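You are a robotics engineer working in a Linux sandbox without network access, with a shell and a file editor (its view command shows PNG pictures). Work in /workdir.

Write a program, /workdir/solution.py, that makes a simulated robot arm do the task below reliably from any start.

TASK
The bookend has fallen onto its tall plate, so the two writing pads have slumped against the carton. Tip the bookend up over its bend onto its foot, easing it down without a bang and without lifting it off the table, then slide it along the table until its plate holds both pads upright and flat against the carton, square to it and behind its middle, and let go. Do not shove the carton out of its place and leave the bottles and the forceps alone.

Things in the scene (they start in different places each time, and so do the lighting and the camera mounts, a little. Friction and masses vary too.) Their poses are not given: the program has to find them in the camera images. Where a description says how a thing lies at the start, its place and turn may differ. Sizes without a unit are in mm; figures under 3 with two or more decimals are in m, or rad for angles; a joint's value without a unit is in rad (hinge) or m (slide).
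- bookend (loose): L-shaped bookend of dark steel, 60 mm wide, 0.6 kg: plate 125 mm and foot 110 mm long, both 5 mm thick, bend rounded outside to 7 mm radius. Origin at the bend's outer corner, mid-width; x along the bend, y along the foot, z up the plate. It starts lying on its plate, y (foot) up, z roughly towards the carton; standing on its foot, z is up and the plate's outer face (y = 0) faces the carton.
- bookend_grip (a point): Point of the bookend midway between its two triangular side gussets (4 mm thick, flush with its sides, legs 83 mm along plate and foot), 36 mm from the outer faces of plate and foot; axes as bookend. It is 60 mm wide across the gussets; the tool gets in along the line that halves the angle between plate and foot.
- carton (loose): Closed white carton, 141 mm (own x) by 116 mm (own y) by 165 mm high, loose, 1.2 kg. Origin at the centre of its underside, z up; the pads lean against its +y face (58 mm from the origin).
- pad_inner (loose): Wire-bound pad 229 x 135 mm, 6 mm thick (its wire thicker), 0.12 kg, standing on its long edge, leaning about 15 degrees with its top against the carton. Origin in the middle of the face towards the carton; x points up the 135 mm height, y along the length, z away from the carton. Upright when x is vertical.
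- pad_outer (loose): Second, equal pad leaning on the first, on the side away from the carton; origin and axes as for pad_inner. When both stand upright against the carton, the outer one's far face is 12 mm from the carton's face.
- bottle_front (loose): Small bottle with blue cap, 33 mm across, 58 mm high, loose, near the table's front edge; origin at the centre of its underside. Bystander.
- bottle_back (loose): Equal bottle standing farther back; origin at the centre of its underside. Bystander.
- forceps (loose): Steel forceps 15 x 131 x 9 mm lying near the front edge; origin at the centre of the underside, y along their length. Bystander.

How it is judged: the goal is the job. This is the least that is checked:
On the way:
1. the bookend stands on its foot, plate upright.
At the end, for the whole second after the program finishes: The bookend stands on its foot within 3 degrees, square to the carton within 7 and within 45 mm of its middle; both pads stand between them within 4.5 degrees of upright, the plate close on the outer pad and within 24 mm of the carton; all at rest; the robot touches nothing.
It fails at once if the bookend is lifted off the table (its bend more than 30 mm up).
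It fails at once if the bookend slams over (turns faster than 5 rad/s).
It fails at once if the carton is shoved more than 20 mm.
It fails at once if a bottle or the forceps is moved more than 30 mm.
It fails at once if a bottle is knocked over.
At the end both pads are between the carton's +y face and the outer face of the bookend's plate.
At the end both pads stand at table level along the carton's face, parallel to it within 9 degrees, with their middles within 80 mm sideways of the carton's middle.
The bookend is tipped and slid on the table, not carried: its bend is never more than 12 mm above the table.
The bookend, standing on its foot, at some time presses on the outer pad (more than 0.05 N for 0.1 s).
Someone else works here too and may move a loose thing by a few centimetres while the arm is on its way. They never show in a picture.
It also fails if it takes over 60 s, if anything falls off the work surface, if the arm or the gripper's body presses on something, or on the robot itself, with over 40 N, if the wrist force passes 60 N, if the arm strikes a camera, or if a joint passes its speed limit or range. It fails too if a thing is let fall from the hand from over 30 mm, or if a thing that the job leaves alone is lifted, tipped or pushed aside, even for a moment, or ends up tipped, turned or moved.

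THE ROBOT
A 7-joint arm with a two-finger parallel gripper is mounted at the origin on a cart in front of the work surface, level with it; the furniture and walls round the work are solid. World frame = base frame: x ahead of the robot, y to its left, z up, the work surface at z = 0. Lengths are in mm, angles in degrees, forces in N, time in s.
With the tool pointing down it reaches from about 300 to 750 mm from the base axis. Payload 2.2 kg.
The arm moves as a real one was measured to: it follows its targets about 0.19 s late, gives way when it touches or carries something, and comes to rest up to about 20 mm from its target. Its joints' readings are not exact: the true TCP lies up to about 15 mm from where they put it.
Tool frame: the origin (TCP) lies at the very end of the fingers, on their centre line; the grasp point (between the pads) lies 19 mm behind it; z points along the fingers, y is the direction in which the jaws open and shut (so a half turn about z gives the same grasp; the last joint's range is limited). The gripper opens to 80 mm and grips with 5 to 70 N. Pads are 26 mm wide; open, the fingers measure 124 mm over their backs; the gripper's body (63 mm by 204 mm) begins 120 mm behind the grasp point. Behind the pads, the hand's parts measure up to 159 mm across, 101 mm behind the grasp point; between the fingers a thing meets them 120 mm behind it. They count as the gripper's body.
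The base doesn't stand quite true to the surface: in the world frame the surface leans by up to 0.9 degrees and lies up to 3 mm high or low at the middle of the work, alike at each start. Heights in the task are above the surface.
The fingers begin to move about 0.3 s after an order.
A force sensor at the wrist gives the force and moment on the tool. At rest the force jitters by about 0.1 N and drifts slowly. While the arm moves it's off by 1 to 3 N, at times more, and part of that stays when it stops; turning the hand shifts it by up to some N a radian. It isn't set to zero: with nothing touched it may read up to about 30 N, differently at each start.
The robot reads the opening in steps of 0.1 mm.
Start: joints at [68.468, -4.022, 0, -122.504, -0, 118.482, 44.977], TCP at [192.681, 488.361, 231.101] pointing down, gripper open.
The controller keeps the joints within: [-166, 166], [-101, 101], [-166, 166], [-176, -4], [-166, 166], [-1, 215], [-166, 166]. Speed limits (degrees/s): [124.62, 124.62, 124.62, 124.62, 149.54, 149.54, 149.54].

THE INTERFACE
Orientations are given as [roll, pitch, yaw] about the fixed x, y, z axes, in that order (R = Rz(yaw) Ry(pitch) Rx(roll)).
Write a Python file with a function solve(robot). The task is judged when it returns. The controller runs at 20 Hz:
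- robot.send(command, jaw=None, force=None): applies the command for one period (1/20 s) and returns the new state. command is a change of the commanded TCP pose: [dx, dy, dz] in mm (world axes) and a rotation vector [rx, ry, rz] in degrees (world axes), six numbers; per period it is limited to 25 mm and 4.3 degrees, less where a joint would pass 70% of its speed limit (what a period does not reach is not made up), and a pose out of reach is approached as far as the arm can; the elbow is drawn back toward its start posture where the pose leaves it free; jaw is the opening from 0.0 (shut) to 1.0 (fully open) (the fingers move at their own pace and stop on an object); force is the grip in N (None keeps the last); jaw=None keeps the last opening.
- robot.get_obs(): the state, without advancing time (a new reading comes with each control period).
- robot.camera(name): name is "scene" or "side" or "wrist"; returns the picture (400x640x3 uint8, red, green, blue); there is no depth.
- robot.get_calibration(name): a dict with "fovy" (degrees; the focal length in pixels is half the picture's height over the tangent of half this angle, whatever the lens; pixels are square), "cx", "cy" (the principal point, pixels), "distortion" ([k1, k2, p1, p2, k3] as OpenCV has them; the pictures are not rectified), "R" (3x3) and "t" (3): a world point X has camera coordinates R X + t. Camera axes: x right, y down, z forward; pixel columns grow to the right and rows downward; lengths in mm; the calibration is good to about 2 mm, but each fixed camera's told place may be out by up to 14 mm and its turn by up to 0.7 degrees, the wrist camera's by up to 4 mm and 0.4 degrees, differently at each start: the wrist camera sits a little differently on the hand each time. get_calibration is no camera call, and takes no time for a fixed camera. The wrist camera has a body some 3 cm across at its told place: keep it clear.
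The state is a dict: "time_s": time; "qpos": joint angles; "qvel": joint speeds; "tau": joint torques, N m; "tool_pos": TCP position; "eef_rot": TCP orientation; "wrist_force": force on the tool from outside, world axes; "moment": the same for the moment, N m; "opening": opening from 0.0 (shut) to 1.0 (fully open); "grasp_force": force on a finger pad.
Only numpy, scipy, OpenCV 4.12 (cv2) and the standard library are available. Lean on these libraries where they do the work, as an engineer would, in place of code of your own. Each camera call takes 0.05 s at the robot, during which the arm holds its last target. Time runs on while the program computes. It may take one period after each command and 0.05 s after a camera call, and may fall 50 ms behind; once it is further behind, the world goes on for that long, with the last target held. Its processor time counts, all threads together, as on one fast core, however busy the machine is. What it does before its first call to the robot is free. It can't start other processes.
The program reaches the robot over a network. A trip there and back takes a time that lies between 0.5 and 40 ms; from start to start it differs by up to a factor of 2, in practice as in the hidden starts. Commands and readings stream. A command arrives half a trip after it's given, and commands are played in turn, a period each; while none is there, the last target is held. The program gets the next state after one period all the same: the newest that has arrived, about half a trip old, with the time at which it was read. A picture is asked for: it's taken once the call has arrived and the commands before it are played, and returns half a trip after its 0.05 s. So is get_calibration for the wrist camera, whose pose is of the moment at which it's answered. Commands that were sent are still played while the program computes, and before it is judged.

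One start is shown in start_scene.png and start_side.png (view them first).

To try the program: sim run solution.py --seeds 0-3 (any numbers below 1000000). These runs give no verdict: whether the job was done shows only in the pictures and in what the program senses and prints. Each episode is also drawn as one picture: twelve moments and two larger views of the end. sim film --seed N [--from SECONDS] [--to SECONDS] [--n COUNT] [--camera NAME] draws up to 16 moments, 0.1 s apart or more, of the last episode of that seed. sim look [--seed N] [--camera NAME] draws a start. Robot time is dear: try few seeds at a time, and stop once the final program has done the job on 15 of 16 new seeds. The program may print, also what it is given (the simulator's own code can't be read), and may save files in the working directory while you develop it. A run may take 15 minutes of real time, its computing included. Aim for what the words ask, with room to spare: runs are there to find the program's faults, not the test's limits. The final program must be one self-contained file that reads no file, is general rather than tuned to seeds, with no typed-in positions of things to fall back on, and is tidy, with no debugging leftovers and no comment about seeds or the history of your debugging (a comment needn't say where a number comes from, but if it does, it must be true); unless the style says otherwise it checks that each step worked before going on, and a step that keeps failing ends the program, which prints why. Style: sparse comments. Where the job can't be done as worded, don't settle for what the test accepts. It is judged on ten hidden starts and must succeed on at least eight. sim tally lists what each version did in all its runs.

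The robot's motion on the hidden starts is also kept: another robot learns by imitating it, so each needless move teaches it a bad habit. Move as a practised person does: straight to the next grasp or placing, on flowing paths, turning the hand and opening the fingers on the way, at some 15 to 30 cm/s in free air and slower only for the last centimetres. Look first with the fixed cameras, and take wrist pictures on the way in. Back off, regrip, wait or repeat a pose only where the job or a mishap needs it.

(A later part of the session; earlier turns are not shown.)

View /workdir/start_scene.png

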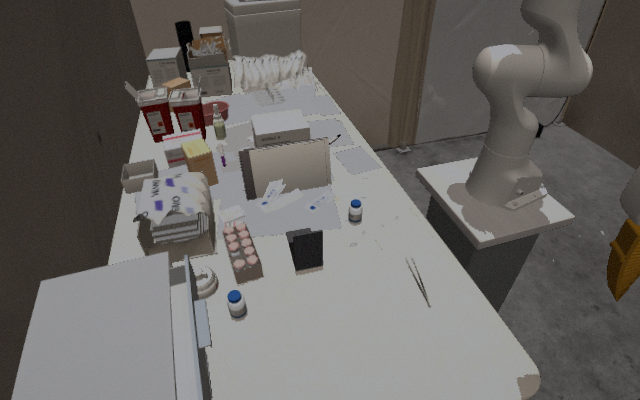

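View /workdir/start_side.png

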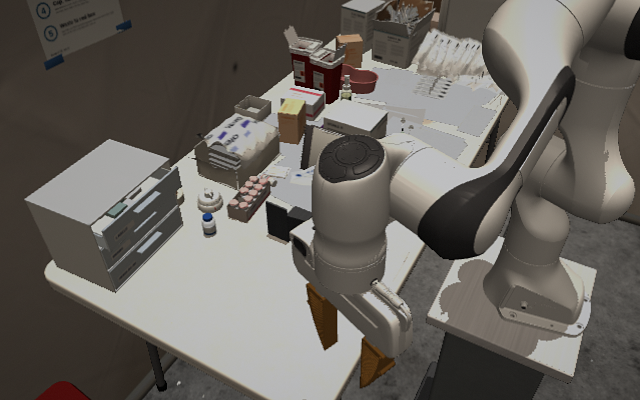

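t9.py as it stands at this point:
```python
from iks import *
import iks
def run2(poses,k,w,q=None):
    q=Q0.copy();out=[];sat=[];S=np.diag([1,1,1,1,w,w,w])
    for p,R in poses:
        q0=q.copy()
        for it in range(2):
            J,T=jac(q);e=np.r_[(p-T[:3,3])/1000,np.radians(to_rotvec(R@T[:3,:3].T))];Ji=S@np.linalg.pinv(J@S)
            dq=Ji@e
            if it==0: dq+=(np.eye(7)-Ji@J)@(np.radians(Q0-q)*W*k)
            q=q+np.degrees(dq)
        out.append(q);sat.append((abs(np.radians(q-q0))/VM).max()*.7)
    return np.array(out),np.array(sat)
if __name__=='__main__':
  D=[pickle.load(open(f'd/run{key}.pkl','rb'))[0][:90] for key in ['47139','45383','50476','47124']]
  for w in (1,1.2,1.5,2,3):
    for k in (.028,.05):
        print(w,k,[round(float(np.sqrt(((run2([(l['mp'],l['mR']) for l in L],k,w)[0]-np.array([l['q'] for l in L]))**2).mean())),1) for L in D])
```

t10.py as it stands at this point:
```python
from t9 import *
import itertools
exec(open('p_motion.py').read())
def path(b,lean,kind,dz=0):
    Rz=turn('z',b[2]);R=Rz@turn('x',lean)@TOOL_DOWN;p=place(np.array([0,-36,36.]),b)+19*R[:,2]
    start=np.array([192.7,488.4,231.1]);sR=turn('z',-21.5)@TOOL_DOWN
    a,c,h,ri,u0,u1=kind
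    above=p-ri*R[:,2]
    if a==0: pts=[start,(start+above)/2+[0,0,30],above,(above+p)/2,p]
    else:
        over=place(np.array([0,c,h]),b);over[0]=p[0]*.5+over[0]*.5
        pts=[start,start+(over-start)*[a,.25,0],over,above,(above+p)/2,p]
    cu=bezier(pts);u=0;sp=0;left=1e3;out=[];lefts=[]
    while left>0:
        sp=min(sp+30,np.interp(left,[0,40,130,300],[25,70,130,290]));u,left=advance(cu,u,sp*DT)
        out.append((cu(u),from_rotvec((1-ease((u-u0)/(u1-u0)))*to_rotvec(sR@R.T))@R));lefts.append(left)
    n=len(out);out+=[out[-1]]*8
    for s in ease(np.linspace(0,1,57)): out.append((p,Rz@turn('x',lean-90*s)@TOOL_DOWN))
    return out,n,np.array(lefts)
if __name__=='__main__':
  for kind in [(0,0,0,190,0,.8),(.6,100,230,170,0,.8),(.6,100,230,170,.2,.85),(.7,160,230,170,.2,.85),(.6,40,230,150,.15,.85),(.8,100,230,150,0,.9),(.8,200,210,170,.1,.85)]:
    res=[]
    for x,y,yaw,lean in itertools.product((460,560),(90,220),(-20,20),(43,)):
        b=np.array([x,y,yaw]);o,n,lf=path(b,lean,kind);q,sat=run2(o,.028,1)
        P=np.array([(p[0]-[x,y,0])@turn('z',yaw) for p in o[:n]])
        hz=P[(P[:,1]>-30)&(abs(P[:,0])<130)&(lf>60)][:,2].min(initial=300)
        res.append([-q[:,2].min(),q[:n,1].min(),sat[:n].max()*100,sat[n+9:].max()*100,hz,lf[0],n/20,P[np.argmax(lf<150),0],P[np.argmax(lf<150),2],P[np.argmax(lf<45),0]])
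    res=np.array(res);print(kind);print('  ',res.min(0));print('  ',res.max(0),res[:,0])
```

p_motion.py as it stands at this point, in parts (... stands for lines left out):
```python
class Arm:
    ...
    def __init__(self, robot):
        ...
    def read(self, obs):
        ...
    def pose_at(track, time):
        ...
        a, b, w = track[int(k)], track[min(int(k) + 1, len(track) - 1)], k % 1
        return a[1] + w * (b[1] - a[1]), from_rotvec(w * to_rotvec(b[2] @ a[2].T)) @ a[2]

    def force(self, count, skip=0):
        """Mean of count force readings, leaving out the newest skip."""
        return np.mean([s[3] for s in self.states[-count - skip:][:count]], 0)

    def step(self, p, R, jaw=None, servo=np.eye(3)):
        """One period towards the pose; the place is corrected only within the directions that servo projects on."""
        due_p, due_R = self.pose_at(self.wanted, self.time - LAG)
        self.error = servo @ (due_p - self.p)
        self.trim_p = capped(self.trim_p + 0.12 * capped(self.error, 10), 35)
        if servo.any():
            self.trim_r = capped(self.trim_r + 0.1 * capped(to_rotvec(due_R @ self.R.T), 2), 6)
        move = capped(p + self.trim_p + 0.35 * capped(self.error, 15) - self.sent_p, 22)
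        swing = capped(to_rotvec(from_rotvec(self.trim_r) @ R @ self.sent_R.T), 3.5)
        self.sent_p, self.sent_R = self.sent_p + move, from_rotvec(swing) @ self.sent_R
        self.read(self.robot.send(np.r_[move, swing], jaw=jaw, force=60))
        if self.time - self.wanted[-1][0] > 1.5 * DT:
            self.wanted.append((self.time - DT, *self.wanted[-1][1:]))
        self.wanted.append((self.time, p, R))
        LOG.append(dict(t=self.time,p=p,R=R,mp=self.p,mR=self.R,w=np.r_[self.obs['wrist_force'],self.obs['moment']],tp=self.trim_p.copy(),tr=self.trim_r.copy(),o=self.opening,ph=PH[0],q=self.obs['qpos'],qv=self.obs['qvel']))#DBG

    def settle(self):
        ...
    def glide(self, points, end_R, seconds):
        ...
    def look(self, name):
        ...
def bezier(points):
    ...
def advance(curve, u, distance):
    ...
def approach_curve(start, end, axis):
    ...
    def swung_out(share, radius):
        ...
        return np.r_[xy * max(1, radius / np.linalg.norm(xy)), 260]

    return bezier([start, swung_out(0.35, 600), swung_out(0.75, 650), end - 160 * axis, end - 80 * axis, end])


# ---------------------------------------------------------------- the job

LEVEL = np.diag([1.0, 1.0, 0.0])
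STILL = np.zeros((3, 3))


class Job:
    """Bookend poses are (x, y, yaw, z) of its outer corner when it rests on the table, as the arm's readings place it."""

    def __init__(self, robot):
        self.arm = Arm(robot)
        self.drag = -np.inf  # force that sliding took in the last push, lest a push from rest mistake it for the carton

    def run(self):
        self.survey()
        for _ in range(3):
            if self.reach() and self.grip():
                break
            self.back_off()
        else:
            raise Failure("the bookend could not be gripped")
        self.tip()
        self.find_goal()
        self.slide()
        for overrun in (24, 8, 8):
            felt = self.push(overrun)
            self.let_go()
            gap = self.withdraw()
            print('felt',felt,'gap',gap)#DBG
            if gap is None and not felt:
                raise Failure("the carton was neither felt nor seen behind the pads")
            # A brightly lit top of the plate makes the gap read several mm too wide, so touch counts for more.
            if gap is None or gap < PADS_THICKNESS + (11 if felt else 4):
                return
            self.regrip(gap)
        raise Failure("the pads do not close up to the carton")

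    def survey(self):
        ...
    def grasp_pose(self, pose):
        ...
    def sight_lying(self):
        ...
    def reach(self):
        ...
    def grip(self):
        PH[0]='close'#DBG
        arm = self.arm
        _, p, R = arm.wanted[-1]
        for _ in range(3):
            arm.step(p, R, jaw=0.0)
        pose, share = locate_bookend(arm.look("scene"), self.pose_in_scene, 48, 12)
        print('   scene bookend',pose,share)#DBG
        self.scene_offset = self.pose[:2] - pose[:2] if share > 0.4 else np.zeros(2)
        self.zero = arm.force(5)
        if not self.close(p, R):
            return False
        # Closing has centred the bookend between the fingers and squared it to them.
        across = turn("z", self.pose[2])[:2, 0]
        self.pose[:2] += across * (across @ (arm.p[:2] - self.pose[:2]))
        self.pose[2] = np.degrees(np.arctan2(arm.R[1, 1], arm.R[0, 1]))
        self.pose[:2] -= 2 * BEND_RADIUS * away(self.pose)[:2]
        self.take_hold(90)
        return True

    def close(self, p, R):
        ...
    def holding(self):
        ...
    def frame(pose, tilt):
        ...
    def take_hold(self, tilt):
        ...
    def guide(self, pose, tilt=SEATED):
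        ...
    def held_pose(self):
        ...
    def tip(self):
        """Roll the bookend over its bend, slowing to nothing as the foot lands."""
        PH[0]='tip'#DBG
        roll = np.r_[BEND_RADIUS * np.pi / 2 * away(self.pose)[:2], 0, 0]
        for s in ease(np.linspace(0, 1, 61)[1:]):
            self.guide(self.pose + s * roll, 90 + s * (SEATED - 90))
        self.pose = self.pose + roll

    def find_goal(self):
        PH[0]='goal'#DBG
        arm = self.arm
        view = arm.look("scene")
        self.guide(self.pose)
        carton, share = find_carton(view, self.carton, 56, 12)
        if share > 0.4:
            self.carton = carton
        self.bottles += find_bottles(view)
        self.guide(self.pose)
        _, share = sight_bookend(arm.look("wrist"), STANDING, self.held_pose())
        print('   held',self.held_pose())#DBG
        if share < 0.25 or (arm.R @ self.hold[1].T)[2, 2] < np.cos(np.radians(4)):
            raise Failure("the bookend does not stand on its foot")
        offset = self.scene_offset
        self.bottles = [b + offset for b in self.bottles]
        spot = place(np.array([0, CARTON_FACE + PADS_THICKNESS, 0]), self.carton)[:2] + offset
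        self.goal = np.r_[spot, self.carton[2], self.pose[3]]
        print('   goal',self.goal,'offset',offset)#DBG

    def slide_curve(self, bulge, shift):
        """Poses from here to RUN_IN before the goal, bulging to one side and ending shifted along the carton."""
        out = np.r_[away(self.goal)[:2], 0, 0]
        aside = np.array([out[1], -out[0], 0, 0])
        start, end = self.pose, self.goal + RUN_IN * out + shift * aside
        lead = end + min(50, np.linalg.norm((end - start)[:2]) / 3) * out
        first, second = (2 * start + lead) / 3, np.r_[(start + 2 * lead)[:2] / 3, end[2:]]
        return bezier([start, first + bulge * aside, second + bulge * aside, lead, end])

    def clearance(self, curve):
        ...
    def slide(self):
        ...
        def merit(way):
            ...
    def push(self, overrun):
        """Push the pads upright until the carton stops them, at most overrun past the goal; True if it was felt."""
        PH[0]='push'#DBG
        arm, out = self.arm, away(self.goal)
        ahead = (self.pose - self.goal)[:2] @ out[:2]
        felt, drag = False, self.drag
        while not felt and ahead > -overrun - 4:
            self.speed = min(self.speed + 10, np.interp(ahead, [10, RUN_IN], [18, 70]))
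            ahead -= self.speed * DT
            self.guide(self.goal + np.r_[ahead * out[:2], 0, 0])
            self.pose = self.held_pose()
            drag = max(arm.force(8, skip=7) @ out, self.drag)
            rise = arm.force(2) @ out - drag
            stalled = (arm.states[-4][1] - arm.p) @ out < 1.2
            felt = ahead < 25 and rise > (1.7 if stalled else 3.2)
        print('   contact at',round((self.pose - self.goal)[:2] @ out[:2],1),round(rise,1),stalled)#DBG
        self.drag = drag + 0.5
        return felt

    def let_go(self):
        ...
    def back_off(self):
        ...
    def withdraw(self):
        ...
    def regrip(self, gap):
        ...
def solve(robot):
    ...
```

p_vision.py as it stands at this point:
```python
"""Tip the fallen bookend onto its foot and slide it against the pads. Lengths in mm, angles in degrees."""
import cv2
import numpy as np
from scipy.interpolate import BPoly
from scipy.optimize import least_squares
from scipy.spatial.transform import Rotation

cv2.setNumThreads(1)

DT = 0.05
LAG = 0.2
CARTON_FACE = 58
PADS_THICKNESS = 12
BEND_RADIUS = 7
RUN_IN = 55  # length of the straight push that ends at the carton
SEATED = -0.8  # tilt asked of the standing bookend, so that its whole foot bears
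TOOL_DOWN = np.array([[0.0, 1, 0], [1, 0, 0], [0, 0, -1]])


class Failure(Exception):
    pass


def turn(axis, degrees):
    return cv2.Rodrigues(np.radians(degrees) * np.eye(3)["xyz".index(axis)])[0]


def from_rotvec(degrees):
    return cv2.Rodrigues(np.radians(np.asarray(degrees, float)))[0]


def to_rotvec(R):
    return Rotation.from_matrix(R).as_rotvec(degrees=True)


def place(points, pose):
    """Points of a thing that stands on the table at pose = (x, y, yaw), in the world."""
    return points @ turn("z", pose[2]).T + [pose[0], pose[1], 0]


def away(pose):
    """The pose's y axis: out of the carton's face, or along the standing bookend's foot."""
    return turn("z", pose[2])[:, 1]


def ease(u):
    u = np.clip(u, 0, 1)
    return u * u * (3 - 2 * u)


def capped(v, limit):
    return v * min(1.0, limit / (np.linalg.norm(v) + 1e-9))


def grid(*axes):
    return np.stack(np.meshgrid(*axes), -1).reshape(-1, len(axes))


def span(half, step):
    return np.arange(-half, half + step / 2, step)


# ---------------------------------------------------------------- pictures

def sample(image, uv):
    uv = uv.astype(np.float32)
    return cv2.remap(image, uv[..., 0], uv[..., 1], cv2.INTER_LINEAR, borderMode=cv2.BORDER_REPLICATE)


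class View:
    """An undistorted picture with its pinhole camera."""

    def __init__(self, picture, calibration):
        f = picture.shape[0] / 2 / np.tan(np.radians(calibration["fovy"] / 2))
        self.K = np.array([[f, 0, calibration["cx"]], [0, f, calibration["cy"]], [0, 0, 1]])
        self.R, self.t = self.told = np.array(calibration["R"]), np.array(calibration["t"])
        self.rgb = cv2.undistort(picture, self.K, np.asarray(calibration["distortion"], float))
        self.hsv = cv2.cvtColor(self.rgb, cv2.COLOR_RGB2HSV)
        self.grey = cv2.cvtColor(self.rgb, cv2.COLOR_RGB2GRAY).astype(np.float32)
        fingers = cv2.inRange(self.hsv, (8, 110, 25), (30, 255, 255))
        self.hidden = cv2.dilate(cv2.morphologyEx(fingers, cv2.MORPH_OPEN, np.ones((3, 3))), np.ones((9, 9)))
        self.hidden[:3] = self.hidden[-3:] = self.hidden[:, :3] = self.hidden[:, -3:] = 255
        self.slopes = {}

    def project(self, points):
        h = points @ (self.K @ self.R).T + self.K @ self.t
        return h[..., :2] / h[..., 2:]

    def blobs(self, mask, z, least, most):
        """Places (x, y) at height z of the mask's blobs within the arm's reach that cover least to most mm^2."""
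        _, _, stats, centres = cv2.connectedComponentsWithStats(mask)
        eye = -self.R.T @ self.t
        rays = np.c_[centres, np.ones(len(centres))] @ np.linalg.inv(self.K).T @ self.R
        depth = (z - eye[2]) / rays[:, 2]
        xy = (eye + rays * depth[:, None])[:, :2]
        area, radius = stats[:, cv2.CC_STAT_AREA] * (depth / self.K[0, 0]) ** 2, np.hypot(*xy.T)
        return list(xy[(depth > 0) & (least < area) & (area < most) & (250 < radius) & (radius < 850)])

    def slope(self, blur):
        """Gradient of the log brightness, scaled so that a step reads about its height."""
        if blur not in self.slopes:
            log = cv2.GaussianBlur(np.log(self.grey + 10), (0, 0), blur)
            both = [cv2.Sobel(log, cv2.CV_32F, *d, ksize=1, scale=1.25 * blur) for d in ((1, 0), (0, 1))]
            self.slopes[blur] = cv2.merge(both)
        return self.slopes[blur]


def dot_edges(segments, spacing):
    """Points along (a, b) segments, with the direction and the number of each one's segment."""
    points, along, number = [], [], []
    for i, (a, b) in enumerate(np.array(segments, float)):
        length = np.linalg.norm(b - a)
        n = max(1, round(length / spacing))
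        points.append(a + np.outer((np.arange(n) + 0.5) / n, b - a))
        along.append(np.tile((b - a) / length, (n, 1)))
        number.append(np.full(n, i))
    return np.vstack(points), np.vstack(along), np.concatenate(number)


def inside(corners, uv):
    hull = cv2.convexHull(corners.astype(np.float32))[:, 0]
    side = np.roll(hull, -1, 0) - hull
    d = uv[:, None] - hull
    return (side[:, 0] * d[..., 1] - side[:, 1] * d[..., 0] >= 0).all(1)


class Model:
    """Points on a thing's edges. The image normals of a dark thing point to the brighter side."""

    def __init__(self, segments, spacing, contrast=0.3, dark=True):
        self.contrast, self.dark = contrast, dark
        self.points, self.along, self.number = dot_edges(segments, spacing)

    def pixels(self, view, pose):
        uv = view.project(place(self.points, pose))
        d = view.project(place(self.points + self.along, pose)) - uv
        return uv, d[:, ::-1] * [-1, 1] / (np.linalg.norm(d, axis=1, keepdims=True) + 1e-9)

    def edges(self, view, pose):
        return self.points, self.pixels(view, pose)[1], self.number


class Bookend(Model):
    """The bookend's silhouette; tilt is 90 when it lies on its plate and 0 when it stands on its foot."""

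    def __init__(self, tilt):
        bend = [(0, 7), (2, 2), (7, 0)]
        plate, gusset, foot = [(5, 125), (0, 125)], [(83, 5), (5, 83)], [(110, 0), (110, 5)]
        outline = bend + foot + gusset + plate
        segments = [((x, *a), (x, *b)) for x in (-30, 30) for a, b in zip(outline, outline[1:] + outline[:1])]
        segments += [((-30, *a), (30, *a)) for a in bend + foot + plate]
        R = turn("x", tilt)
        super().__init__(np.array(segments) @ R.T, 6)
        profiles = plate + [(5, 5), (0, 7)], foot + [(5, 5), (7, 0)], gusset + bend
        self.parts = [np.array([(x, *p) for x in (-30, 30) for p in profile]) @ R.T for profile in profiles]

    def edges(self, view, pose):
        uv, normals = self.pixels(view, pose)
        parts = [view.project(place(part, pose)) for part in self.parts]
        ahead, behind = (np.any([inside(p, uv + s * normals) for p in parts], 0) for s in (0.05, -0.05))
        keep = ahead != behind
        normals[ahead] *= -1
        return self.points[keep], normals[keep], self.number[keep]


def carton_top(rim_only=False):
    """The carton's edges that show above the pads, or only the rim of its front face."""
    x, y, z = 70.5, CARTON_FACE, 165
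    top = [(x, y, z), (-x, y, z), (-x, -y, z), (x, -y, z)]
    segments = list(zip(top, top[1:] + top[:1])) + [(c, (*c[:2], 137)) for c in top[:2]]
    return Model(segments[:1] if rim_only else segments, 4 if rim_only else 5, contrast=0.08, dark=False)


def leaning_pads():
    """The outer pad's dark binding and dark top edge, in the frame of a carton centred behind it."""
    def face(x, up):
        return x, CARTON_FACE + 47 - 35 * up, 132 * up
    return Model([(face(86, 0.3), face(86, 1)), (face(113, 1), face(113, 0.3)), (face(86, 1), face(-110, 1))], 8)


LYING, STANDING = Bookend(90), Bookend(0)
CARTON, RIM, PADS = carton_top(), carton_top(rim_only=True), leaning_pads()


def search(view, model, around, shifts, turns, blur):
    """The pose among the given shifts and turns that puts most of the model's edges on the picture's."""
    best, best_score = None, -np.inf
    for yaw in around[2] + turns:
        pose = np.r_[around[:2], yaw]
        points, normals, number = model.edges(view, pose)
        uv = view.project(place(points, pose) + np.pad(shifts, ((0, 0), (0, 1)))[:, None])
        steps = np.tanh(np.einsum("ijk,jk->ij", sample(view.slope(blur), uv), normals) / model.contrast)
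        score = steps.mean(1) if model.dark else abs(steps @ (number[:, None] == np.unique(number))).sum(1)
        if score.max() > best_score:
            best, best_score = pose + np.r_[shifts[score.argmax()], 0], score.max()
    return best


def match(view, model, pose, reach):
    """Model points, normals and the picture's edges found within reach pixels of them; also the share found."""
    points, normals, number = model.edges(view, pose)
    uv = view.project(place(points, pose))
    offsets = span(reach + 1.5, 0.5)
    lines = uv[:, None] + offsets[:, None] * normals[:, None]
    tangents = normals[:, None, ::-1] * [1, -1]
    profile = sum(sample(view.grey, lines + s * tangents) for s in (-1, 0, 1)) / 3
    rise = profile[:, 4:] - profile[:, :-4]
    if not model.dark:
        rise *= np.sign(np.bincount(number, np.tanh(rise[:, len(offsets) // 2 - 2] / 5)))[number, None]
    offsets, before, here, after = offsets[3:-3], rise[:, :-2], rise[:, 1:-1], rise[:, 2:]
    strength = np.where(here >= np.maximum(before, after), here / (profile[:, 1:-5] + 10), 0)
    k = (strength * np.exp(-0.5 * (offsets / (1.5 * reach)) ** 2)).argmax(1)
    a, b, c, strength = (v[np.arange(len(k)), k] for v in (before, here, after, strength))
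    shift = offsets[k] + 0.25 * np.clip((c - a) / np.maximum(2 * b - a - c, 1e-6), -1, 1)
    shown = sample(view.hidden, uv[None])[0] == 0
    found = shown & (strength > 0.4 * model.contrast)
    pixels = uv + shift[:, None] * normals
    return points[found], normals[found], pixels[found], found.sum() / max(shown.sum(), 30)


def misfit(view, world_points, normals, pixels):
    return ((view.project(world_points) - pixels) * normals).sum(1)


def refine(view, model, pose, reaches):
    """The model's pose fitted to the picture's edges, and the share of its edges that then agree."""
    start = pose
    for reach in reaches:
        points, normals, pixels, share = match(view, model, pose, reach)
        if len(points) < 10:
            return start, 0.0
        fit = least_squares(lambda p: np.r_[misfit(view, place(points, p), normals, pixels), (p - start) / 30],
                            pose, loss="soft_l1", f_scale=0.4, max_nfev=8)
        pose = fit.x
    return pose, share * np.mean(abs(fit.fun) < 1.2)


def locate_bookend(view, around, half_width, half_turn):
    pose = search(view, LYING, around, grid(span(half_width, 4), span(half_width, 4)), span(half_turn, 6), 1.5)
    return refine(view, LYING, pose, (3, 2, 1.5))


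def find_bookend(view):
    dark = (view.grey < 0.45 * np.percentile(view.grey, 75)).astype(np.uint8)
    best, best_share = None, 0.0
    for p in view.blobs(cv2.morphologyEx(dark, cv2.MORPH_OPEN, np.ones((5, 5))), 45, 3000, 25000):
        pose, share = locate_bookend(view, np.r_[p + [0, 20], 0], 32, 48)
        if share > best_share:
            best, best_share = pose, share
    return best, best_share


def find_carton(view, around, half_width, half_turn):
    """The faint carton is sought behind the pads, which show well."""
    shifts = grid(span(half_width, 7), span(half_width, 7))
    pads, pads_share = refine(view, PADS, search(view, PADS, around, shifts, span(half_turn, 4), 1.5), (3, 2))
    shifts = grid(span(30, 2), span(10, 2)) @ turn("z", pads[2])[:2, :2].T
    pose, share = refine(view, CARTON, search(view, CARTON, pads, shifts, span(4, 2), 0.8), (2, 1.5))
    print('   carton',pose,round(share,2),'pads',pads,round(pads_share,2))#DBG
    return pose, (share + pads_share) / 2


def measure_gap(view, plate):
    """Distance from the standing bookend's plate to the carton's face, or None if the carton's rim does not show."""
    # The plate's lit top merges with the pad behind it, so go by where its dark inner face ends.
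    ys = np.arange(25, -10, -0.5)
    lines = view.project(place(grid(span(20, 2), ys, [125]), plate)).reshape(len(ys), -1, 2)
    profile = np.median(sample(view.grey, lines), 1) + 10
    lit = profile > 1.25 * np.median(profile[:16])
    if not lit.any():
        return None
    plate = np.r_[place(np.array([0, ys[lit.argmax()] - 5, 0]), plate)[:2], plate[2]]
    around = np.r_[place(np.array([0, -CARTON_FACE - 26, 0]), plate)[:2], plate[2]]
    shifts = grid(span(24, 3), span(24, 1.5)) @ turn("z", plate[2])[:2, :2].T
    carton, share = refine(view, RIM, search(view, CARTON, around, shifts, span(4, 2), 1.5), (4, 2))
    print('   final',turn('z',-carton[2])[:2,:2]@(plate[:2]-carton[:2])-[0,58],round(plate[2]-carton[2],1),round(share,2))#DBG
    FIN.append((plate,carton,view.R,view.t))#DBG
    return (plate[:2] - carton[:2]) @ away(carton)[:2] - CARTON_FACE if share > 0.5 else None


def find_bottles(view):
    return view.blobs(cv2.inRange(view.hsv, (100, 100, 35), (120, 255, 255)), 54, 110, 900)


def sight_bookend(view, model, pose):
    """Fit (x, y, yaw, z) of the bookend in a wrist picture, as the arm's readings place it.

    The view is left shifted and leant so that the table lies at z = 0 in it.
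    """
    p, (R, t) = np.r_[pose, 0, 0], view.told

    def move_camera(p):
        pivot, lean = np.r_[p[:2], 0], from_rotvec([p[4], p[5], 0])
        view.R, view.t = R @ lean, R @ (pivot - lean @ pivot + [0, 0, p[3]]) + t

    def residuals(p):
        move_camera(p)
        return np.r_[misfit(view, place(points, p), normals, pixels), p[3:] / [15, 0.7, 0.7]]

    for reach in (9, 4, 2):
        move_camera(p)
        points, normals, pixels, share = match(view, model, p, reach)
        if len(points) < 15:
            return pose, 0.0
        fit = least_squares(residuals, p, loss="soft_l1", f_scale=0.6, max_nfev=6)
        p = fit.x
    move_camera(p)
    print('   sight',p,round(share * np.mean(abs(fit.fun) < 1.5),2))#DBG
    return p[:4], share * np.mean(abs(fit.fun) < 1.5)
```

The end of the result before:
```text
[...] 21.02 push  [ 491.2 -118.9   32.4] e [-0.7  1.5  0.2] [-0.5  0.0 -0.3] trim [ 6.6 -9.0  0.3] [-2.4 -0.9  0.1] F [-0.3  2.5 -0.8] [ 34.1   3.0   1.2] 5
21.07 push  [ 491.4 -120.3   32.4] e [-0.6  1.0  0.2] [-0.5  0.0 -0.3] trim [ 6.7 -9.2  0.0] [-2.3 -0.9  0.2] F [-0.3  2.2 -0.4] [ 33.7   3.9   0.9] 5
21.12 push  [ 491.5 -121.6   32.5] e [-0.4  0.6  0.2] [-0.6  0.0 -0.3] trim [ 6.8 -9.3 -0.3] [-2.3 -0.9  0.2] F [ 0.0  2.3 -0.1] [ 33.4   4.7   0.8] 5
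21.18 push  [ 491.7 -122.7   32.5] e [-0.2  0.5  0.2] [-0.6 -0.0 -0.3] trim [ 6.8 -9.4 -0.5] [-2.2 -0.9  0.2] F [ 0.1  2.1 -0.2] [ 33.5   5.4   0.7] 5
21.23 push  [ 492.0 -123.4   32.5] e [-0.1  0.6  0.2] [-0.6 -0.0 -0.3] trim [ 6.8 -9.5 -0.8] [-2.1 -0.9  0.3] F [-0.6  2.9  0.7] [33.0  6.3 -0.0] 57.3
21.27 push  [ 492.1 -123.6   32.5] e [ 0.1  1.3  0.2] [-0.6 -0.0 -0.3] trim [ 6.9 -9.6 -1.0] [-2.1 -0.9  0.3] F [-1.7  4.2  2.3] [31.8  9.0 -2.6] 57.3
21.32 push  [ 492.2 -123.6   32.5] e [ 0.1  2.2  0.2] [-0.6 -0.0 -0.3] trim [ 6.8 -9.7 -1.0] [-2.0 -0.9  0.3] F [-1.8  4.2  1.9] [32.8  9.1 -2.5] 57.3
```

```bash
cd /workdir; python3 - <<'E'
s=open('p_motion.py').read()
s=s.replace('''            # A brightly lit top of the plate makes the gap read several mm too wide, so touch counts for more.
            if gap is None or gap < PADS_THICKNESS + (11 if felt else 4):
                return
''','''            # The pictured gap is good to only a few mm, so touch counts for more.
            if gap is None or gap < PADS_THICKNESS + (9 if felt else 3):
                print(f"Done: carton {'felt' if felt else 'not felt'}, gap to the plate",
                      "not seen" if gap is None else f"seen as {gap:.0f} mm")
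                return
''').replace("felt = ahead < 25 and","felt = ahead < 40 and")
s=s.replace('''        self.pose[:2] -= 2 * BEND''','''        # From here on the pose is the one it will stand at, on the other side of the bend's axis.
        self.pose[:2] -= 2 * BEND''')
s=s.replace('''        carton, share = find_carton(view, self.carton, 56, 12)
        if share > 0.4:''','''        carton, share = find_carton(view, self.carton, 56, 12)
        if share > 0.5:''')
s=s.replace("        self.tip()\n        self.find_goal()\n","        self.tip()\n        self.find_goal()\n        self.check_standing()\n")
a=s.index('    def find_goal');b=s.index('    def slide_curve')
s=s[:a]+'''    def find_goal(self):
        """Look again while the foot lands, since things may have been moved."""
        PH[0]='goal'#DBG
        view = self.arm.look("scene")
        self.guide(self.pose)
        carton, share = find_carton(view, self.carton, 56, 12)
        if share > 0.5:
            self.carton = carton
        self.bottles = [b + self.scene_offset for b in self.bottles + find_bottles(view)]
        spot = place(np.array([0, CARTON_FACE + PADS_THICKNESS, 0]), self.carton)[:2] + self.scene_offset
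        self.goal = np.r_[spot, self.carton[2], self.pose[3]]

    def check_standing(self):
        self.guide(self.pose)
        _, share = sight_bookend(self.arm.look("wrist"), STANDING, self.held_pose())
        upright = (self.arm.R @ self.hold[1].T)[2, 2] > np.cos(np.radians(5))
        if share < 0.25 or not upright:
            raise Failure("the bookend does not stand on its foot")

'''+s[b:]
s=s.replace('''LEVEL = np.diag([1.0, 1.0, 0.0])
STILL = np.zeros((3, 3))


''','').replace("servo=np.eye(3)","servo=FREE")
open('p_motion.py','w').write(s)
s=open('p_vision.py').read()
s=s.replace("[0, 0, -1]])\n","[0, 0, -1]])\nFREE, LEVEL, STILL = np.eye(3), np.diag([1.0, 1.0, 0.0]), np.zeros((3, 3))  # directions the arm corrects in\n",1)
open('p_vision.py','w').write(s)
E
cat p_vision.py p_motion.py | grep -v '#DBG' > solution.py; cat p_vision.py p_motion.py p_dev.py > dev.py; python3 -m pyflakes solution.py; cat solution.py | sed -n '1,75p;215,700p'; awk 'length>120' solution.py
```

```text
"""Tip the fallen bookend onto its foot and slide it against the pads. Lengths in mm, angles in degrees."""
import cv2
import numpy as np
from scipy.interpolate import BPoly
from scipy.optimize import least_squares
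from scipy.spatial.transform import Rotation

cv2.setNumThreads(1)

DT = 0.05
LAG = 0.2
CARTON_FACE = 58
PADS_THICKNESS = 12
BEND_RADIUS = 7
RUN_IN = 55  # length of the straight push that ends at the carton
SEATED = -0.8  # tilt asked of the standing bookend, so that its whole foot bears
TOOL_DOWN = np.array([[0.0, 1, 0], [1, 0, 0], [0, 0, -1]])
FREE, LEVEL, STILL = np.eye(3), np.diag([1.0, 1.0, 0.0]), np.zeros((3, 3))  # directions the arm corrects in


class Failure(Exception):
    pass


def turn(axis, degrees):
    return cv2.Rodrigues(np.radians(degrees) * np.eye(3)["xyz".index(axis)])[0]


def from_rotvec(degrees):
    return cv2.Rodrigues(np.radians(np.asarray(degrees, float)))[0]


def to_rotvec(R):
    return Rotation.from_matrix(R).as_rotvec(degrees=True)


def place(points, pose):
    """Points of a thing that stands on the table at pose = (x, y, yaw), in the world."""
    return points @ turn("z", pose[2]).T + [pose[0], pose[1], 0]


def away(pose):
    """The pose's y axis: out of the carton's face, or along the standing bookend's foot."""
    return turn("z", pose[2])[:, 1]


def ease(u):
    u = np.clip(u, 0, 1)
    return u * u * (3 - 2 * u)


def capped(v, limit):
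    return v * min(1.0, limit / (np.linalg.norm(v) + 1e-9))


def grid(*axes):
    return np.stack(np.meshgrid(*axes), -1).reshape(-1, len(axes))


def span(half, step):
    return np.arange(-half, half + step / 2, step)


# ---------------------------------------------------------------- pictures

def sample(image, uv):
    uv = uv.astype(np.float32)
    return cv2.remap(image, uv[..., 0], uv[..., 1], cv2.INTER_LINEAR, borderMode=cv2.BORDER_REPLICATE)


class View:
    """An undistorted picture with its pinhole camera."""

    def __init__(self, picture, calibration):
        f = picture.shape[0] / 2 / np.tan(np.radians(calibration["fovy"] / 2))
    shift = offsets[k] + 0.25 * np.clip((c - a) / np.maximum(2 * b - a - c, 1e-6), -1, 1)
    shown = sample(view.hidden, uv[None])[0] == 0
    found = shown & (strength > 0.4 * model.contrast)
    pixels = uv + shift[:, None] * normals
    return points[found], normals[found], pixels[found], found.sum() / max(shown.sum(), 30)


def misfit(view, world_points, normals, pixels):
    return ((view.project(world_points) - pixels) * normals).sum(1)


def refine(view, model, pose, reaches):
    """The model's pose fitted to the picture's edges, and the share of its edges that then agree."""
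    start = pose
    for reach in reaches:
        points, normals, pixels, share = match(view, model, pose, reach)
        if len(points) < 10:
            return start, 0.0
        fit = least_squares(lambda p: np.r_[misfit(view, place(points, p), normals, pixels), (p - start) / 30],
                            pose, loss="soft_l1", f_scale=0.4, max_nfev=8)
        pose = fit.x
    return pose, share * np.mean(abs(fit.fun) < 1.2)


def locate_bookend(view, around, half_width, half_turn):
    pose = search(view, LYING, around, grid(span(half_width, 4), span(half_width, 4)), span(half_turn, 6), 1.5)
    return refine(view, LYING, pose, (3, 2, 1.5))


def find_bookend(view):
    dark = (view.grey < 0.45 * np.percentile(view.grey, 75)).astype(np.uint8)
    best, best_share = None, 0.0
    for p in view.blobs(cv2.morphologyEx(dark, cv2.MORPH_OPEN, np.ones((5, 5))), 45, 3000, 25000):
        pose, share = locate_bookend(view, np.r_[p + [0, 20], 0], 32, 48)
        if share > best_share:
            best, best_share = pose, share
    return best, best_share


def find_carton(view, around, half_width, half_turn):
    """The faint carton is sought behind the pads, which show well."""
    shifts = grid(span(half_width, 7), span(half_width, 7))
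    pads, pads_share = refine(view, PADS, search(view, PADS, around, shifts, span(half_turn, 4), 1.5), (3, 2))
    shifts = grid(span(30, 2), span(10, 2)) @ turn("z", pads[2])[:2, :2].T
    pose, share = refine(view, CARTON, search(view, CARTON, pads, shifts, span(4, 2), 0.8), (2, 1.5))
    return pose, (share + pads_share) / 2


def measure_gap(view, plate):
    """Distance from the standing bookend's plate to the carton's face, or None if the carton's rim does not show."""
    # The plate's lit top merges with the pad behind it, so go by where its dark inner face ends.
    ys = np.arange(25, -10, -0.5)
    lines = view.project(place(grid(span(20, 2), ys, [125]), plate)).reshape(len(ys), -1, 2)
    profile = np.median(sample(view.grey, lines), 1) + 10
    lit = profile > 1.25 * np.median(profile[:16])
    if not lit.any():
        return None
    plate = np.r_[place(np.array([0, ys[lit.argmax()] - 5, 0]), plate)[:2], plate[2]]
    around = np.r_[place(np.array([0, -CARTON_FACE - 26, 0]), plate)[:2], plate[2]]
    shifts = grid(span(24, 3), span(24, 1.5)) @ turn("z", plate[2])[:2, :2].T
    carton, share = refine(view, RIM, search(view, CARTON, around, shifts, span(4, 2), 1.5), (4, 2))
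    return (plate[:2] - carton[:2]) @ away(carton)[:2] - CARTON_FACE if share > 0.5 else None


def find_bottles(view):
    return view.blobs(cv2.inRange(view.hsv, (100, 100, 35), (120, 255, 255)), 54, 110, 900)


def sight_bookend(view, model, pose):
    """Fit (x, y, yaw, z) of the bookend in a wrist picture, as the arm's readings place it.

    The view is left shifted and leant so that the table lies at z = 0 in it.
    """
    p, (R, t) = np.r_[pose, 0, 0], view.told

    def move_camera(p):
        pivot, lean = np.r_[p[:2], 0], from_rotvec([p[4], p[5], 0])
        view.R, view.t = R @ lean, R @ (pivot - lean @ pivot + [0, 0, p[3]]) + t

    def residuals(p):
        move_camera(p)
        return np.r_[misfit(view, place(points, p), normals, pixels), p[3:] / [15, 0.7, 0.7]]

    for reach in (9, 4, 2):
        move_camera(p)
        points, normals, pixels, share = match(view, model, p, reach)
        if len(points) < 15:
            return pose, 0.0
        fit = least_squares(residuals, p, loss="soft_l1", f_scale=0.6, max_nfev=6)
        p = fit.x
    move_camera(p)
    return p[:4], share * np.mean(abs(fit.fun) < 1.5)


# ---------------------------------------------------------------- the arm

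class Arm:
    """Follows a stream of wanted poses, trimming the commands for the arm's sag and friction."""

    def __init__(self, robot):
        self.robot = robot
        self.states = []
        self.read(robot.get_obs())
        self.wanted = [(self.time, self.p, self.R)]
        self.sent_p, self.sent_R = self.p, self.R
        self.error, self.trim_p, self.trim_r = np.zeros(3), np.zeros(3), np.zeros(3)
        self.wrist = robot.get_calibration("wrist")
        self.mount = self.wrist["R"] @ self.R, self.wrist["R"] @ self.p + self.wrist["t"]

    def read(self, obs):
        self.time, self.p, self.opening = obs["time_s"], np.array(obs["tool_pos"]), 80 * obs["opening"]
        self.R = Rotation.from_euler("xyz", obs["eef_rot"], degrees=True).as_matrix()
        self.states.append((self.time, self.p, self.R, np.array(obs["wrist_force"])))

    @staticmethod
    def pose_at(track, time):
        track = track[-12:]
        k = np.interp(time, [s[0] for s in track], range(len(track)))
        a, b, w = track[int(k)], track[min(int(k) + 1, len(track) - 1)], k % 1
        return a[1] + w * (b[1] - a[1]), from_rotvec(w * to_rotvec(b[2] @ a[2].T)) @ a[2]

    def force(self, count, skip=0):
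        """Mean of count force readings, leaving out the newest skip."""
        return np.mean([s[3] for s in self.states[-count - skip:][:count]], 0)

    def step(self, p, R, jaw=None, servo=FREE):
        """One period towards the pose; the place is corrected only within the directions that servo projects on."""
        due_p, due_R = self.pose_at(self.wanted, self.time - LAG)
        self.error = servo @ (due_p - self.p)
        self.trim_p = capped(self.trim_p + 0.12 * capped(self.error, 10), 35)
        if servo.any():
            self.trim_r = capped(self.trim_r + 0.1 * capped(to_rotvec(due_R @ self.R.T), 2), 6)
        move = capped(p + self.trim_p + 0.35 * capped(self.error, 15) - self.sent_p, 22)
        swing = capped(to_rotvec(from_rotvec(self.trim_r) @ R @ self.sent_R.T), 3.5)
        self.sent_p, self.sent_R = self.sent_p + move, from_rotvec(swing) @ self.sent_R
        self.read(self.robot.send(np.r_[move, swing], jaw=jaw, force=60))
        if self.time - self.wanted[-1][0] > 1.5 * DT:
            self.wanted.append((self.time - DT, *self.wanted[-1][1:]))
        self.wanted.append((self.time, p, R))

    def settle(self):
        """Want the pose that the arm has, keeping its command."""
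        self.wanted = [(self.time, self.p, self.R)]
        self.trim_p, self.trim_r = self.sent_p - self.p, to_rotvec(self.sent_R @ self.R.T)

    def glide(self, points, end_R, seconds):
        _, start, start_R = self.wanted[-1]
        curve, swing = bezier([start, *points]), to_rotvec(end_R @ start_R.T)
        for s in ease(np.linspace(0, 1, round(seconds / DT) + 1)[1:]):
            self.step(curve(s), from_rotvec(s * swing) @ start_R)
        for _ in range(round(LAG / DT)):
            self.step(points[-1], end_R)

    def look(self, name):
        picture = self.robot.camera(name)
        self.read(self.robot.get_obs())
        if name != "wrist":
            return View(picture, self.robot.get_calibration(name))
        p, R = self.pose_at(self.states, self.time - DT)
        R = self.mount[0] @ R.T
        return View(picture, dict(self.wrist, R=R, t=self.mount[1] - R @ p))


def bezier(points):
    return BPoly(np.array(points)[:, None], [0, 1])


def advance(curve, u, distance):
    """The parameter after going on by distance along the curve, and the length then left."""
    us = np.linspace(u, 1, 30)
    lengths = np.r_[0, np.cumsum(np.linalg.norm(np.diff(curve(us), axis=0), axis=1))]
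    return np.interp(distance, lengths, us), max(lengths[-1] - distance, 0.0)


def approach_curve(start, end, axis):
    """From afar the hand arcs round the base: on the chord the arm would pass its shoulder singularity and twist."""
    distance = np.linalg.norm(end - start)
    if distance < 250:
        return bezier([start, end - 0.4 * distance * axis, end])

    def swung_out(share, radius):
        xy = (start + share * (end - start))[:2]
        return np.r_[xy * max(1, radius / np.linalg.norm(xy)), 260]

    return bezier([start, swung_out(0.35, 600), swung_out(0.75, 650), end - 160 * axis, end - 80 * axis, end])


# ---------------------------------------------------------------- the job

class Job:
    """Bookend poses are (x, y, yaw, z) of its outer corner when it rests on the table, as the arm's readings place it."""

    def __init__(self, robot):
        self.arm = Arm(robot)
        self.drag = -np.inf  # force that sliding took in the last push, lest a push from rest mistake it for the carton

    def run(self):
        self.survey()
        for _ in range(3):
            if self.reach() and self.grip():
                break
            self.back_off()
        else:
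            raise Failure("the bookend could not be gripped")
        self.tip()
        self.find_goal()
        self.check_standing()
        self.slide()
        for overrun in (24, 8, 8):
            felt = self.push(overrun)
            self.let_go()
            gap = self.withdraw()
            if gap is None and not felt:
                raise Failure("the carton was neither felt nor seen behind the pads")
            # The pictured gap is good to only a few mm, so touch counts for more.
            if gap is None or gap < PADS_THICKNESS + (9 if felt else 3):
                print(f"Done: carton {'felt' if felt else 'not felt'}, gap to the plate",
                      "not seen" if gap is None else f"seen as {gap:.0f} mm")
                return
            self.regrip(gap)
        raise Failure("the pads do not close up to the carton")

    def survey(self):
        for _ in range(3):
            view = self.arm.look("scene")
            bookend, share = find_bookend(view)
            if share < 0.45:
                continue
            self.carton, share = find_carton(view, np.r_[bookend[0], bookend[1] - 400, 0], 175, 24)
            if share > 0.4:
                break
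        else:
            raise Failure("the bookend and the carton were not both found")
        self.pose, self.pose_in_scene, self.bottles = np.r_[bookend, 0], bookend, find_bottles(view)
        # The hand leans towards the carton to grip, less so where the carton is near.
        room = np.linalg.norm(self.carton[:2] - bookend[:2]) - CARTON_FACE
        self.lean = np.interp(room, [230, 290], [33, 38])

    def grasp_pose(self, pose):
        R = turn("z", pose[2]) @ turn("x", self.lean) @ TOOL_DOWN
        return place(np.array([0, -36, 36 + pose[3]]), pose) + 19 * R[:, 2], R

    def sight_lying(self):
        view = self.arm.look("wrist")
        rough = search(view, LYING, self.pose, grid(span(56, 4), span(56, 4)), span(16, 8), 3.0)
        pose, share = sight_bookend(view, LYING, np.r_[rough, 0])
        if share > 0.6:
            self.pose = pose
        return share > 0.6

    def reach(self):
        """One curve from where the hand is to the grasp, steered by wrist pictures on the way in."""
        arm, aim = self.arm, self.pose.copy()
        _, start, start_R = arm.wanted[-1]
        left = np.linalg.norm(self.grasp_pose(aim)[0] - start)
        u, speed, seen, waited, looks = 0.0, 0.0, False, 0, [185, 105, 48]
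        self.zero = arm.force(3)
        while left > 0:
            aim += capped(0.3 * (self.pose - aim), 4)
            p, R = self.grasp_pose(aim)
            curve = approach_curve(start, p, R[:, 2])
            speed = min(speed + 30, np.interp(left, [0, 40, 130, 300], [25, 70, 140, 290]))
            if np.linalg.norm(self.pose - aim) > 20:
                speed = min(speed, 0.6 * left)
            if left > 36 and (not seen or np.linalg.norm(self.pose - aim) + abs(arm.error @ R[:, 1]) > 6):
                speed = min(speed, max(4 * (left - 40), 0))
                waited += left < 45
            u, left = advance(curve, u, speed * DT)
            R = from_rotvec((1 - ease((u - 0.1) / 0.75)) * to_rotvec(start_R @ R.T)) @ R
            arm.step(curve(u), R, jaw=0.0 if left < 4 else 1.0)
            if looks and left < looks[0]:
                looks.pop(0)
                seen = self.sight_lying()
            if left > 60:
                self.zero = arm.force(6)
            elif waited > 30 or np.linalg.norm(arm.force(2) - self.zero) > 8:
                return False
        return True

    def grip(self):
        arm = self.arm
        _, p, R = arm.wanted[-1]
        for _ in range(3):
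            arm.step(p, R, jaw=0.0)
        pose, share = locate_bookend(arm.look("scene"), self.pose_in_scene, 48, 12)
        self.scene_offset = self.pose[:2] - pose[:2] if share > 0.4 else np.zeros(2)
        self.zero = arm.force(5)
        if not self.close(p, R):
            return False
        # Closing has centred the bookend between the fingers and squared it to them.
        across = turn("z", self.pose[2])[:2, 0]
        self.pose[:2] += across * (across @ (arm.p[:2] - self.pose[:2]))
        self.pose[2] = np.degrees(np.arctan2(arm.R[1, 1], arm.R[0, 1]))
        # From here on the pose is the one it will stand at, on the other side of the bend's axis.
        self.pose[:2] -= 2 * BEND_RADIUS * away(self.pose)[:2]
        self.take_hold(90)
        return True

    def close(self, p, R):
        arm = self.arm
        for _ in range(30):
            before = arm.opening
            arm.step(p, R, jaw=0.0, servo=STILL)
            if arm.opening < 70 and before - arm.opening < 0.3:
                break
        return self.holding()

    def holding(self):
        return 54 < self.arm.opening < 62

    @staticmethod
    def frame(pose, tilt):
        """The point on the bend's axis and the axes of the bookend, tilted from standing at pose towards its plate."""
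        return place(np.array([0, BEND_RADIUS, BEND_RADIUS + pose[3]]), pose), turn("z", pose[2]) @ turn("x", tilt)

    def take_hold(self, tilt):
        arm = self.arm
        origin, axes = self.frame(self.pose, tilt)
        self.hold = axes.T @ (arm.p - origin), axes.T @ arm.R
        arm.settle()

    def guide(self, pose, tilt=SEATED):
        """One period of moving the held bookend, pressed on the table with 2 N besides its weight."""
        arm = self.arm
        load = arm.force(2) - self.zero
        if not self.holding():
            raise Failure("the bookend slipped from the fingers")
        if np.linalg.norm(load) > 25:
            raise Failure("the bookend is blocked")
        arm.trim_p[2] += np.clip(0.12 * (load[2] - 2), -1, 1)
        origin, axes = self.frame(pose, tilt)
        arm.step(origin + axes @ self.hold[0], axes @ self.hold[1], servo=LEVEL)

    def held_pose(self):
        axes = self.arm.R @ self.hold[1].T
        corner = self.arm.p - axes @ (self.hold[0] + [0, BEND_RADIUS, BEND_RADIUS])
        return np.array([corner[0], corner[1], np.degrees(np.arctan2(axes[1, 0], axes[0, 0])), corner[2]])

    def tip(self):
        """Roll the bookend over its bend, slowing to nothing as the foot lands."""
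        roll = np.r_[BEND_RADIUS * np.pi / 2 * away(self.pose)[:2], 0, 0]
        for s in ease(np.linspace(0, 1, 61)[1:]):
            self.guide(self.pose + s * roll, 90 + s * (SEATED - 90))
        self.pose = self.pose + roll

    def find_goal(self):
        """Look again while the foot lands, since things may have been moved."""
        view = self.arm.look("scene")
        self.guide(self.pose)
        carton, share = find_carton(view, self.carton, 56, 12)
        if share > 0.5:
            self.carton = carton
        self.bottles = [b + self.scene_offset for b in self.bottles + find_bottles(view)]
        spot = place(np.array([0, CARTON_FACE + PADS_THICKNESS, 0]), self.carton)[:2] + self.scene_offset
        self.goal = np.r_[spot, self.carton[2], self.pose[3]]

    def check_standing(self):
        self.guide(self.pose)
        _, share = sight_bookend(self.arm.look("wrist"), STANDING, self.held_pose())
        upright = (self.arm.R @ self.hold[1].T)[2, 2] > np.cos(np.radians(5))
        if share < 0.25 or not upright:
            raise Failure("the bookend does not stand on its foot")

    def slide_curve(self, bulge, shift):
        """Poses from here to RUN_IN before the goal, bulging to one side and ending shifted along the carton."""
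        out = np.r_[away(self.goal)[:2], 0, 0]
        aside = np.array([out[1], -out[0], 0, 0])
        start, end = self.pose, self.goal + RUN_IN * out + shift * aside
        lead = end + min(50, np.linalg.norm((end - start)[:2]) / 3) * out
        first, second = (2 * start + lead) / 3, np.r_[(start + 2 * lead)[:2] / 3, end[2:]]
        return bezier([start, first + bulge * aside, second + bulge * aside, lead, end])

    def clearance(self, curve):
        """Least distance of the bottles from the fingers and the wrist camera along the curve and the push after it."""
        poses = curve(np.linspace(0, 1, 20))
        poses = np.vstack([poses, poses[-1] - np.r_[RUN_IN * away(self.goal)[:2], 0, 0]])
        offsets = np.reshape(self.bottles, (-1, 1, 2)) - poses[:, :2]
        local = (offsets @ [1, 1j]) * np.exp(-1j * np.radians(poses[:, 2]))
        to_fingers = np.hypot(np.maximum(abs(local.real) - 58, 0), np.maximum(abs(local.imag - 45) - 45, 0))
        to_camera = abs(local - (10 + 215j)) - 35
        return np.minimum(to_fingers, to_camera).min(initial=np.inf) - 17

    def slide(self):
        """Slide up to the pads on the straightest curve that stays clear of the bottles."""

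        def merit(way):
            return min(self.clearance(self.slide_curve(*way)), 20) - abs(way) @ [0.02, 0.5]

        bulge, shift = max(grid(span(90, 15), span(20, 10)), key=merit)
        path = self.slide_curve(bulge, shift)
        self.goal[:2] += shift * turn("z", self.goal[2])[:2, 0]
        u, left, self.speed = 0.0, np.inf, 0.0
        while left > 0:
            self.speed = min(self.speed + 20, np.interp(left, [0, 100], [70, 190]))
            u, left = advance(path, u, self.speed * DT)
            self.pose = path(u)
            self.guide(self.pose)

    def push(self, overrun):
        """Push the pads upright until the carton stops them, at most overrun past the goal; True if it was felt."""
        arm, out = self.arm, away(self.goal)
        ahead = (self.pose - self.goal)[:2] @ out[:2]
        felt, drag = False, self.drag
        while not felt and ahead > -overrun - 4:
            self.speed = min(self.speed + 10, np.interp(ahead, [10, RUN_IN], [18, 70]))
            ahead -= self.speed * DT
            self.guide(self.goal + np.r_[ahead * out[:2], 0, 0])
            self.pose = self.held_pose()
            drag = max(arm.force(8, skip=7) @ out, self.drag)
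            rise = arm.force(2) @ out - drag
            stalled = (arm.states[-4][1] - arm.p) @ out < 1.2
            felt = ahead < 40 and rise > (1.7 if stalled else 3.2)
        self.drag = drag + 0.5
        return felt

    def let_go(self):
        """Relax the arm before the fingers open, or it would spring against the pads."""
        arm = self.arm
        arm.settle()
        arm.trim_p += capped(arm.force(2) - self.zero, 8)
        _, p, R = arm.wanted[-1]
        for i in range(30):
            if self.holding():
                arm.trim_p += capped(0.2 * (arm.force(2) - self.zero), 1)
            arm.step(p, R, jaw=1.0 if i > 1 else None, servo=STILL)
            if arm.opening > 75:
                self.released = p, R
                return
        raise Failure("the fingers do not open")

    def back_off(self):
        if self.arm.opening < 75:
            self.let_go()
        _, p, R = self.arm.wanted[-1]
        self.arm.glide([p - 90 * R[:, 2]], R, 1.0)
        pose, share = find_bookend(self.arm.look("scene"))
        if share > 0.45:
            self.pose, self.pose_in_scene = np.r_[pose, 0], pose

    def withdraw(self):
        """Draw the hand back and up; from there, the gap between plate and carton, or None if it does not show."""
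        arm, (p, R) = self.arm, self.released
        self.via = p - 55 * R[:, 2]
        arm.glide([self.via, p + 45 * away(self.pose) + [0, 0, 125]], from_rotvec(20 * R[:, 1]) @ R, 1.3)
        view = arm.look("wrist")
        pose, share = sight_bookend(view, STANDING, self.pose)
        if share < 0.3:
            raise Failure("the bookend is not seen standing where it was let go")
        return measure_gap(view, pose)

    def regrip(self, gap):
        p, R = self.released
        self.arm.glide([self.via, p], R, 1.8)
        self.zero = self.arm.force(3)
        if not self.close(p, R):
            raise Failure("the bookend could not be gripped again")
        self.take_hold(SEATED)
        self.goal = self.pose - np.r_[(gap - PADS_THICKNESS) * away(self.pose)[:2], 0, 0]
        self.speed = 0.0


def solve(robot):
    try:
        Job(robot).run()
    except Failure as failure:
        print("Stopped:", failure)
    """Bookend poses are (x, y, yaw, z) of its outer corner when it rests on the table, as the arm's readings place it."""
```

```bash
cd /workdir; python3 - <<'E'
s=open('p_motion.py').read()
s=s.replace('''        if self.arm.opening < 75:
            self.let_go()
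''','''        self.let_go()
''').replace('''            if arm.opening > 75:
                self.released''','''            if i > 1 and arm.opening > 75:
                self.released''').replace("of its outer corner when it rests on the table, as the arm's readings place it.","of its outer corner as it rests on the table, by the arm's readings.")
open('p_motion.py','w').write(s)
E
cat p_vision.py p_motion.py | grep -v '#DBG' > solution.py; cat p_vision.py p_motion.py p_dev.py > dev.py
cat > t16.py <<'E'
from t9 import *
import itertools
from multiprocessing import Pool
exec(open('p_motion.py').read())
def ev(b):
    lean=38;Rz=turn('z',b[2]);R=Rz@turn('x',lean)@TOOL_DOWN;p=place(np.array([0,-36,36.]),b)+19*R[:,2]
    start=np.array([192.7,488.4,231.1]);sR=turn('z',-21.5)@TOOL_DOWN;cu=approach_curve(start,p,R[:,2]);u=sp=0;left=1e3;o=[]
    while left>0:
        sp=min(sp+30,np.interp(left,[0,40,130,300],[25,70,140,290]));u,left=advance(cu,u,sp*DT)
        o.append((cu(u),from_rotvec((1-ease((u-.1)/.75))*to_rotvec(sR@R.T))@R))
    n=len(o);o+=[o[-1]]*8;O,B=Job.frame(np.r_[b[:2]-14*away(b)[:2],b[2],0],90);h=B.T@(p-O),B.T@R
    for s in ease(np.linspace(0,1,61)):
        O,B=Job.frame(np.r_[b[:2]+(11*s-14)*away(b)[:2],b[2],0],90-91*s);o.append((O+B@h[0],B@h[1]))
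    q,sat=run2(o,.028,1)
    return f'{b} q3 {q[:,2].min():.0f} sat {sat[:n].max():.2f} {sat[n:].max():.2f} q4max {q[:,3].max():.0f} q6max {q[:,5].max():.0f}'
with Pool(4) as p: print('\n'.join(p.map(ev,[np.array(b,float) for b in itertools.product((465,570),(95,225),(-18,0,20))])))
E
OMP_NUM_THREADS=1 python3 t16.py; sim run solution.py --seeds 100-107
```

```text
[465.  95. -18.] q3 -51 sat 0.45 0.71 q4max -97 q6max 155
[465.  95.   0.] q3 -37 sat 0.55 0.64 q4max -112 q6max 151
[465.  95.  20.] q3 -29 sat 0.62 0.65 q4max -118 q6max 151
[465. 225. -18.] q3 -43 sat 0.52 0.74 q4max -70 q6max 158
[465. 225.   0.] q3 -30 sat 0.57 0.61 q4max -90 q6max 152
[465. 225.  20.] q3 -23 sat 0.67 0.56 q4max -109 q6max 148
[570.  95. -18.] q3 -31 sat 0.48 0.51 q4max -67 q6max 148
[570.  95.   0.] q3 -27 sat 0.54 0.46 q4max -92 q6max 143
[570.  95.  20.] q3 -24 sat 0.58 0.48 q4max -95 q6max 144
[570. 225. -18.] q3 -665 sat 0.52 369.84 q4max 328 q6max 152
[570. 225.   0.] q3 -21 sat 0.56 0.44 q4max -62 q6max 144
[570. 225.  20.] q3 -20 sat 0.62 0.40 q4max -92 q6max 140
seed 100: ran (15.14 s, 0.39 s of it while the program computed)
  peaks (forces smoothed over 0.04 s; joint_speed as a share of its limit): {'wrist_N': 5.84, 'joint_speed': 0.56}
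  printed:
    Done: carton felt, gap to the plate seen as 16 mm
seed 101: ran (15.07 s, 0.38 s of it while the program computed)
  peaks (forces smoothed over 0.04 s; joint_speed as a share of its limit): {'wrist_N': 6.77, 'joint_speed': 0.53}
  printed:
    Done: carton felt, gap to the plate seen as 18 mm
seed 102: ran (16.06 s, 0.29 s of it while the program computed)
  peaks (forces smoothed over 0.04 s; joint_speed as a share of its limit): {'wrist_N': 5.92, 'joint_speed': 0.61}; upsets: ['bookend was moved 26 mm at 2.1 s']
  printed:
    Done: carton felt, gap to the plate seen as 13 mm
seed 103: ran (16.21 s, 0.39 s of it while the program computed)
  peaks (forces smoothed over 0.04 s; joint_speed as a share of its limit): {'wrist_N': 7.53, 'joint_speed': 0.59}; upsets: ['bookend was moved 18 mm at 1.9 s']
  printed:
    Done: carton felt, gap to the plate seen as 15 mm
seed 104: ran (15.73 s, 0.39 s of it while the program computed)
  peaks (forces smoothed over 0.04 s; joint_speed as a share of its limit): {'wrist_N': 6.64, 'joint_speed': 0.55}
  printed:
    Done: carton felt, gap to the plate seen as 13 mm
seed 105: ran (15.26 s, 0.26 s of it while the program computed)
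  peaks (forces smoothed over 0.04 s; joint_speed as a share of its limit): {'wrist_N': 6.82, 'joint_speed': 0.56}; upsets: ['bookend was moved 29 mm at 2.3 s']
  printed:
    Done: carton felt, gap to the plate seen as 16 mm
seed 106: ran (15.45 s, 0.37 s of it while the program computed)
  peaks (forces smoothed over 0.04 s; joint_speed as a share of its limit): {'wrist_N': 8.48, 'joint_speed': 0.54}
  printed:
    Done: carton felt, gap to the plate seen as 11 mm
seed 107: ran (15.47 s, 0.31 s of it while the program computed)
  peaks (forces smoothed over 0.04 s; joint_speed as a share of its limit): {'wrist_N': 5.84, 'joint_speed': 0.59}
  printed:
    Done: carton felt, gap to the plate seen as 18 mm
seed 100 drawn, picture: /workdir/pics/film_39_100.png
seed 101 drawn, picture: /workdir/pics/film_39_101.png
seed 102 drawn, picture: /workdir/pics/film_39_102.png
seed 103 drawn, picture: /workdir/pics/film_39_103.png
seed 104 drawn, picture: /workdir/pics/film_39_104.png
seed 105 drawn, picture: /workdir/pics/film_39_105.png
seed 106 drawn, picture: /workdir/pics/film_39_106.png
seed 107 drawn, picture: /workdir/pics/film_39_107.png
8 run
```

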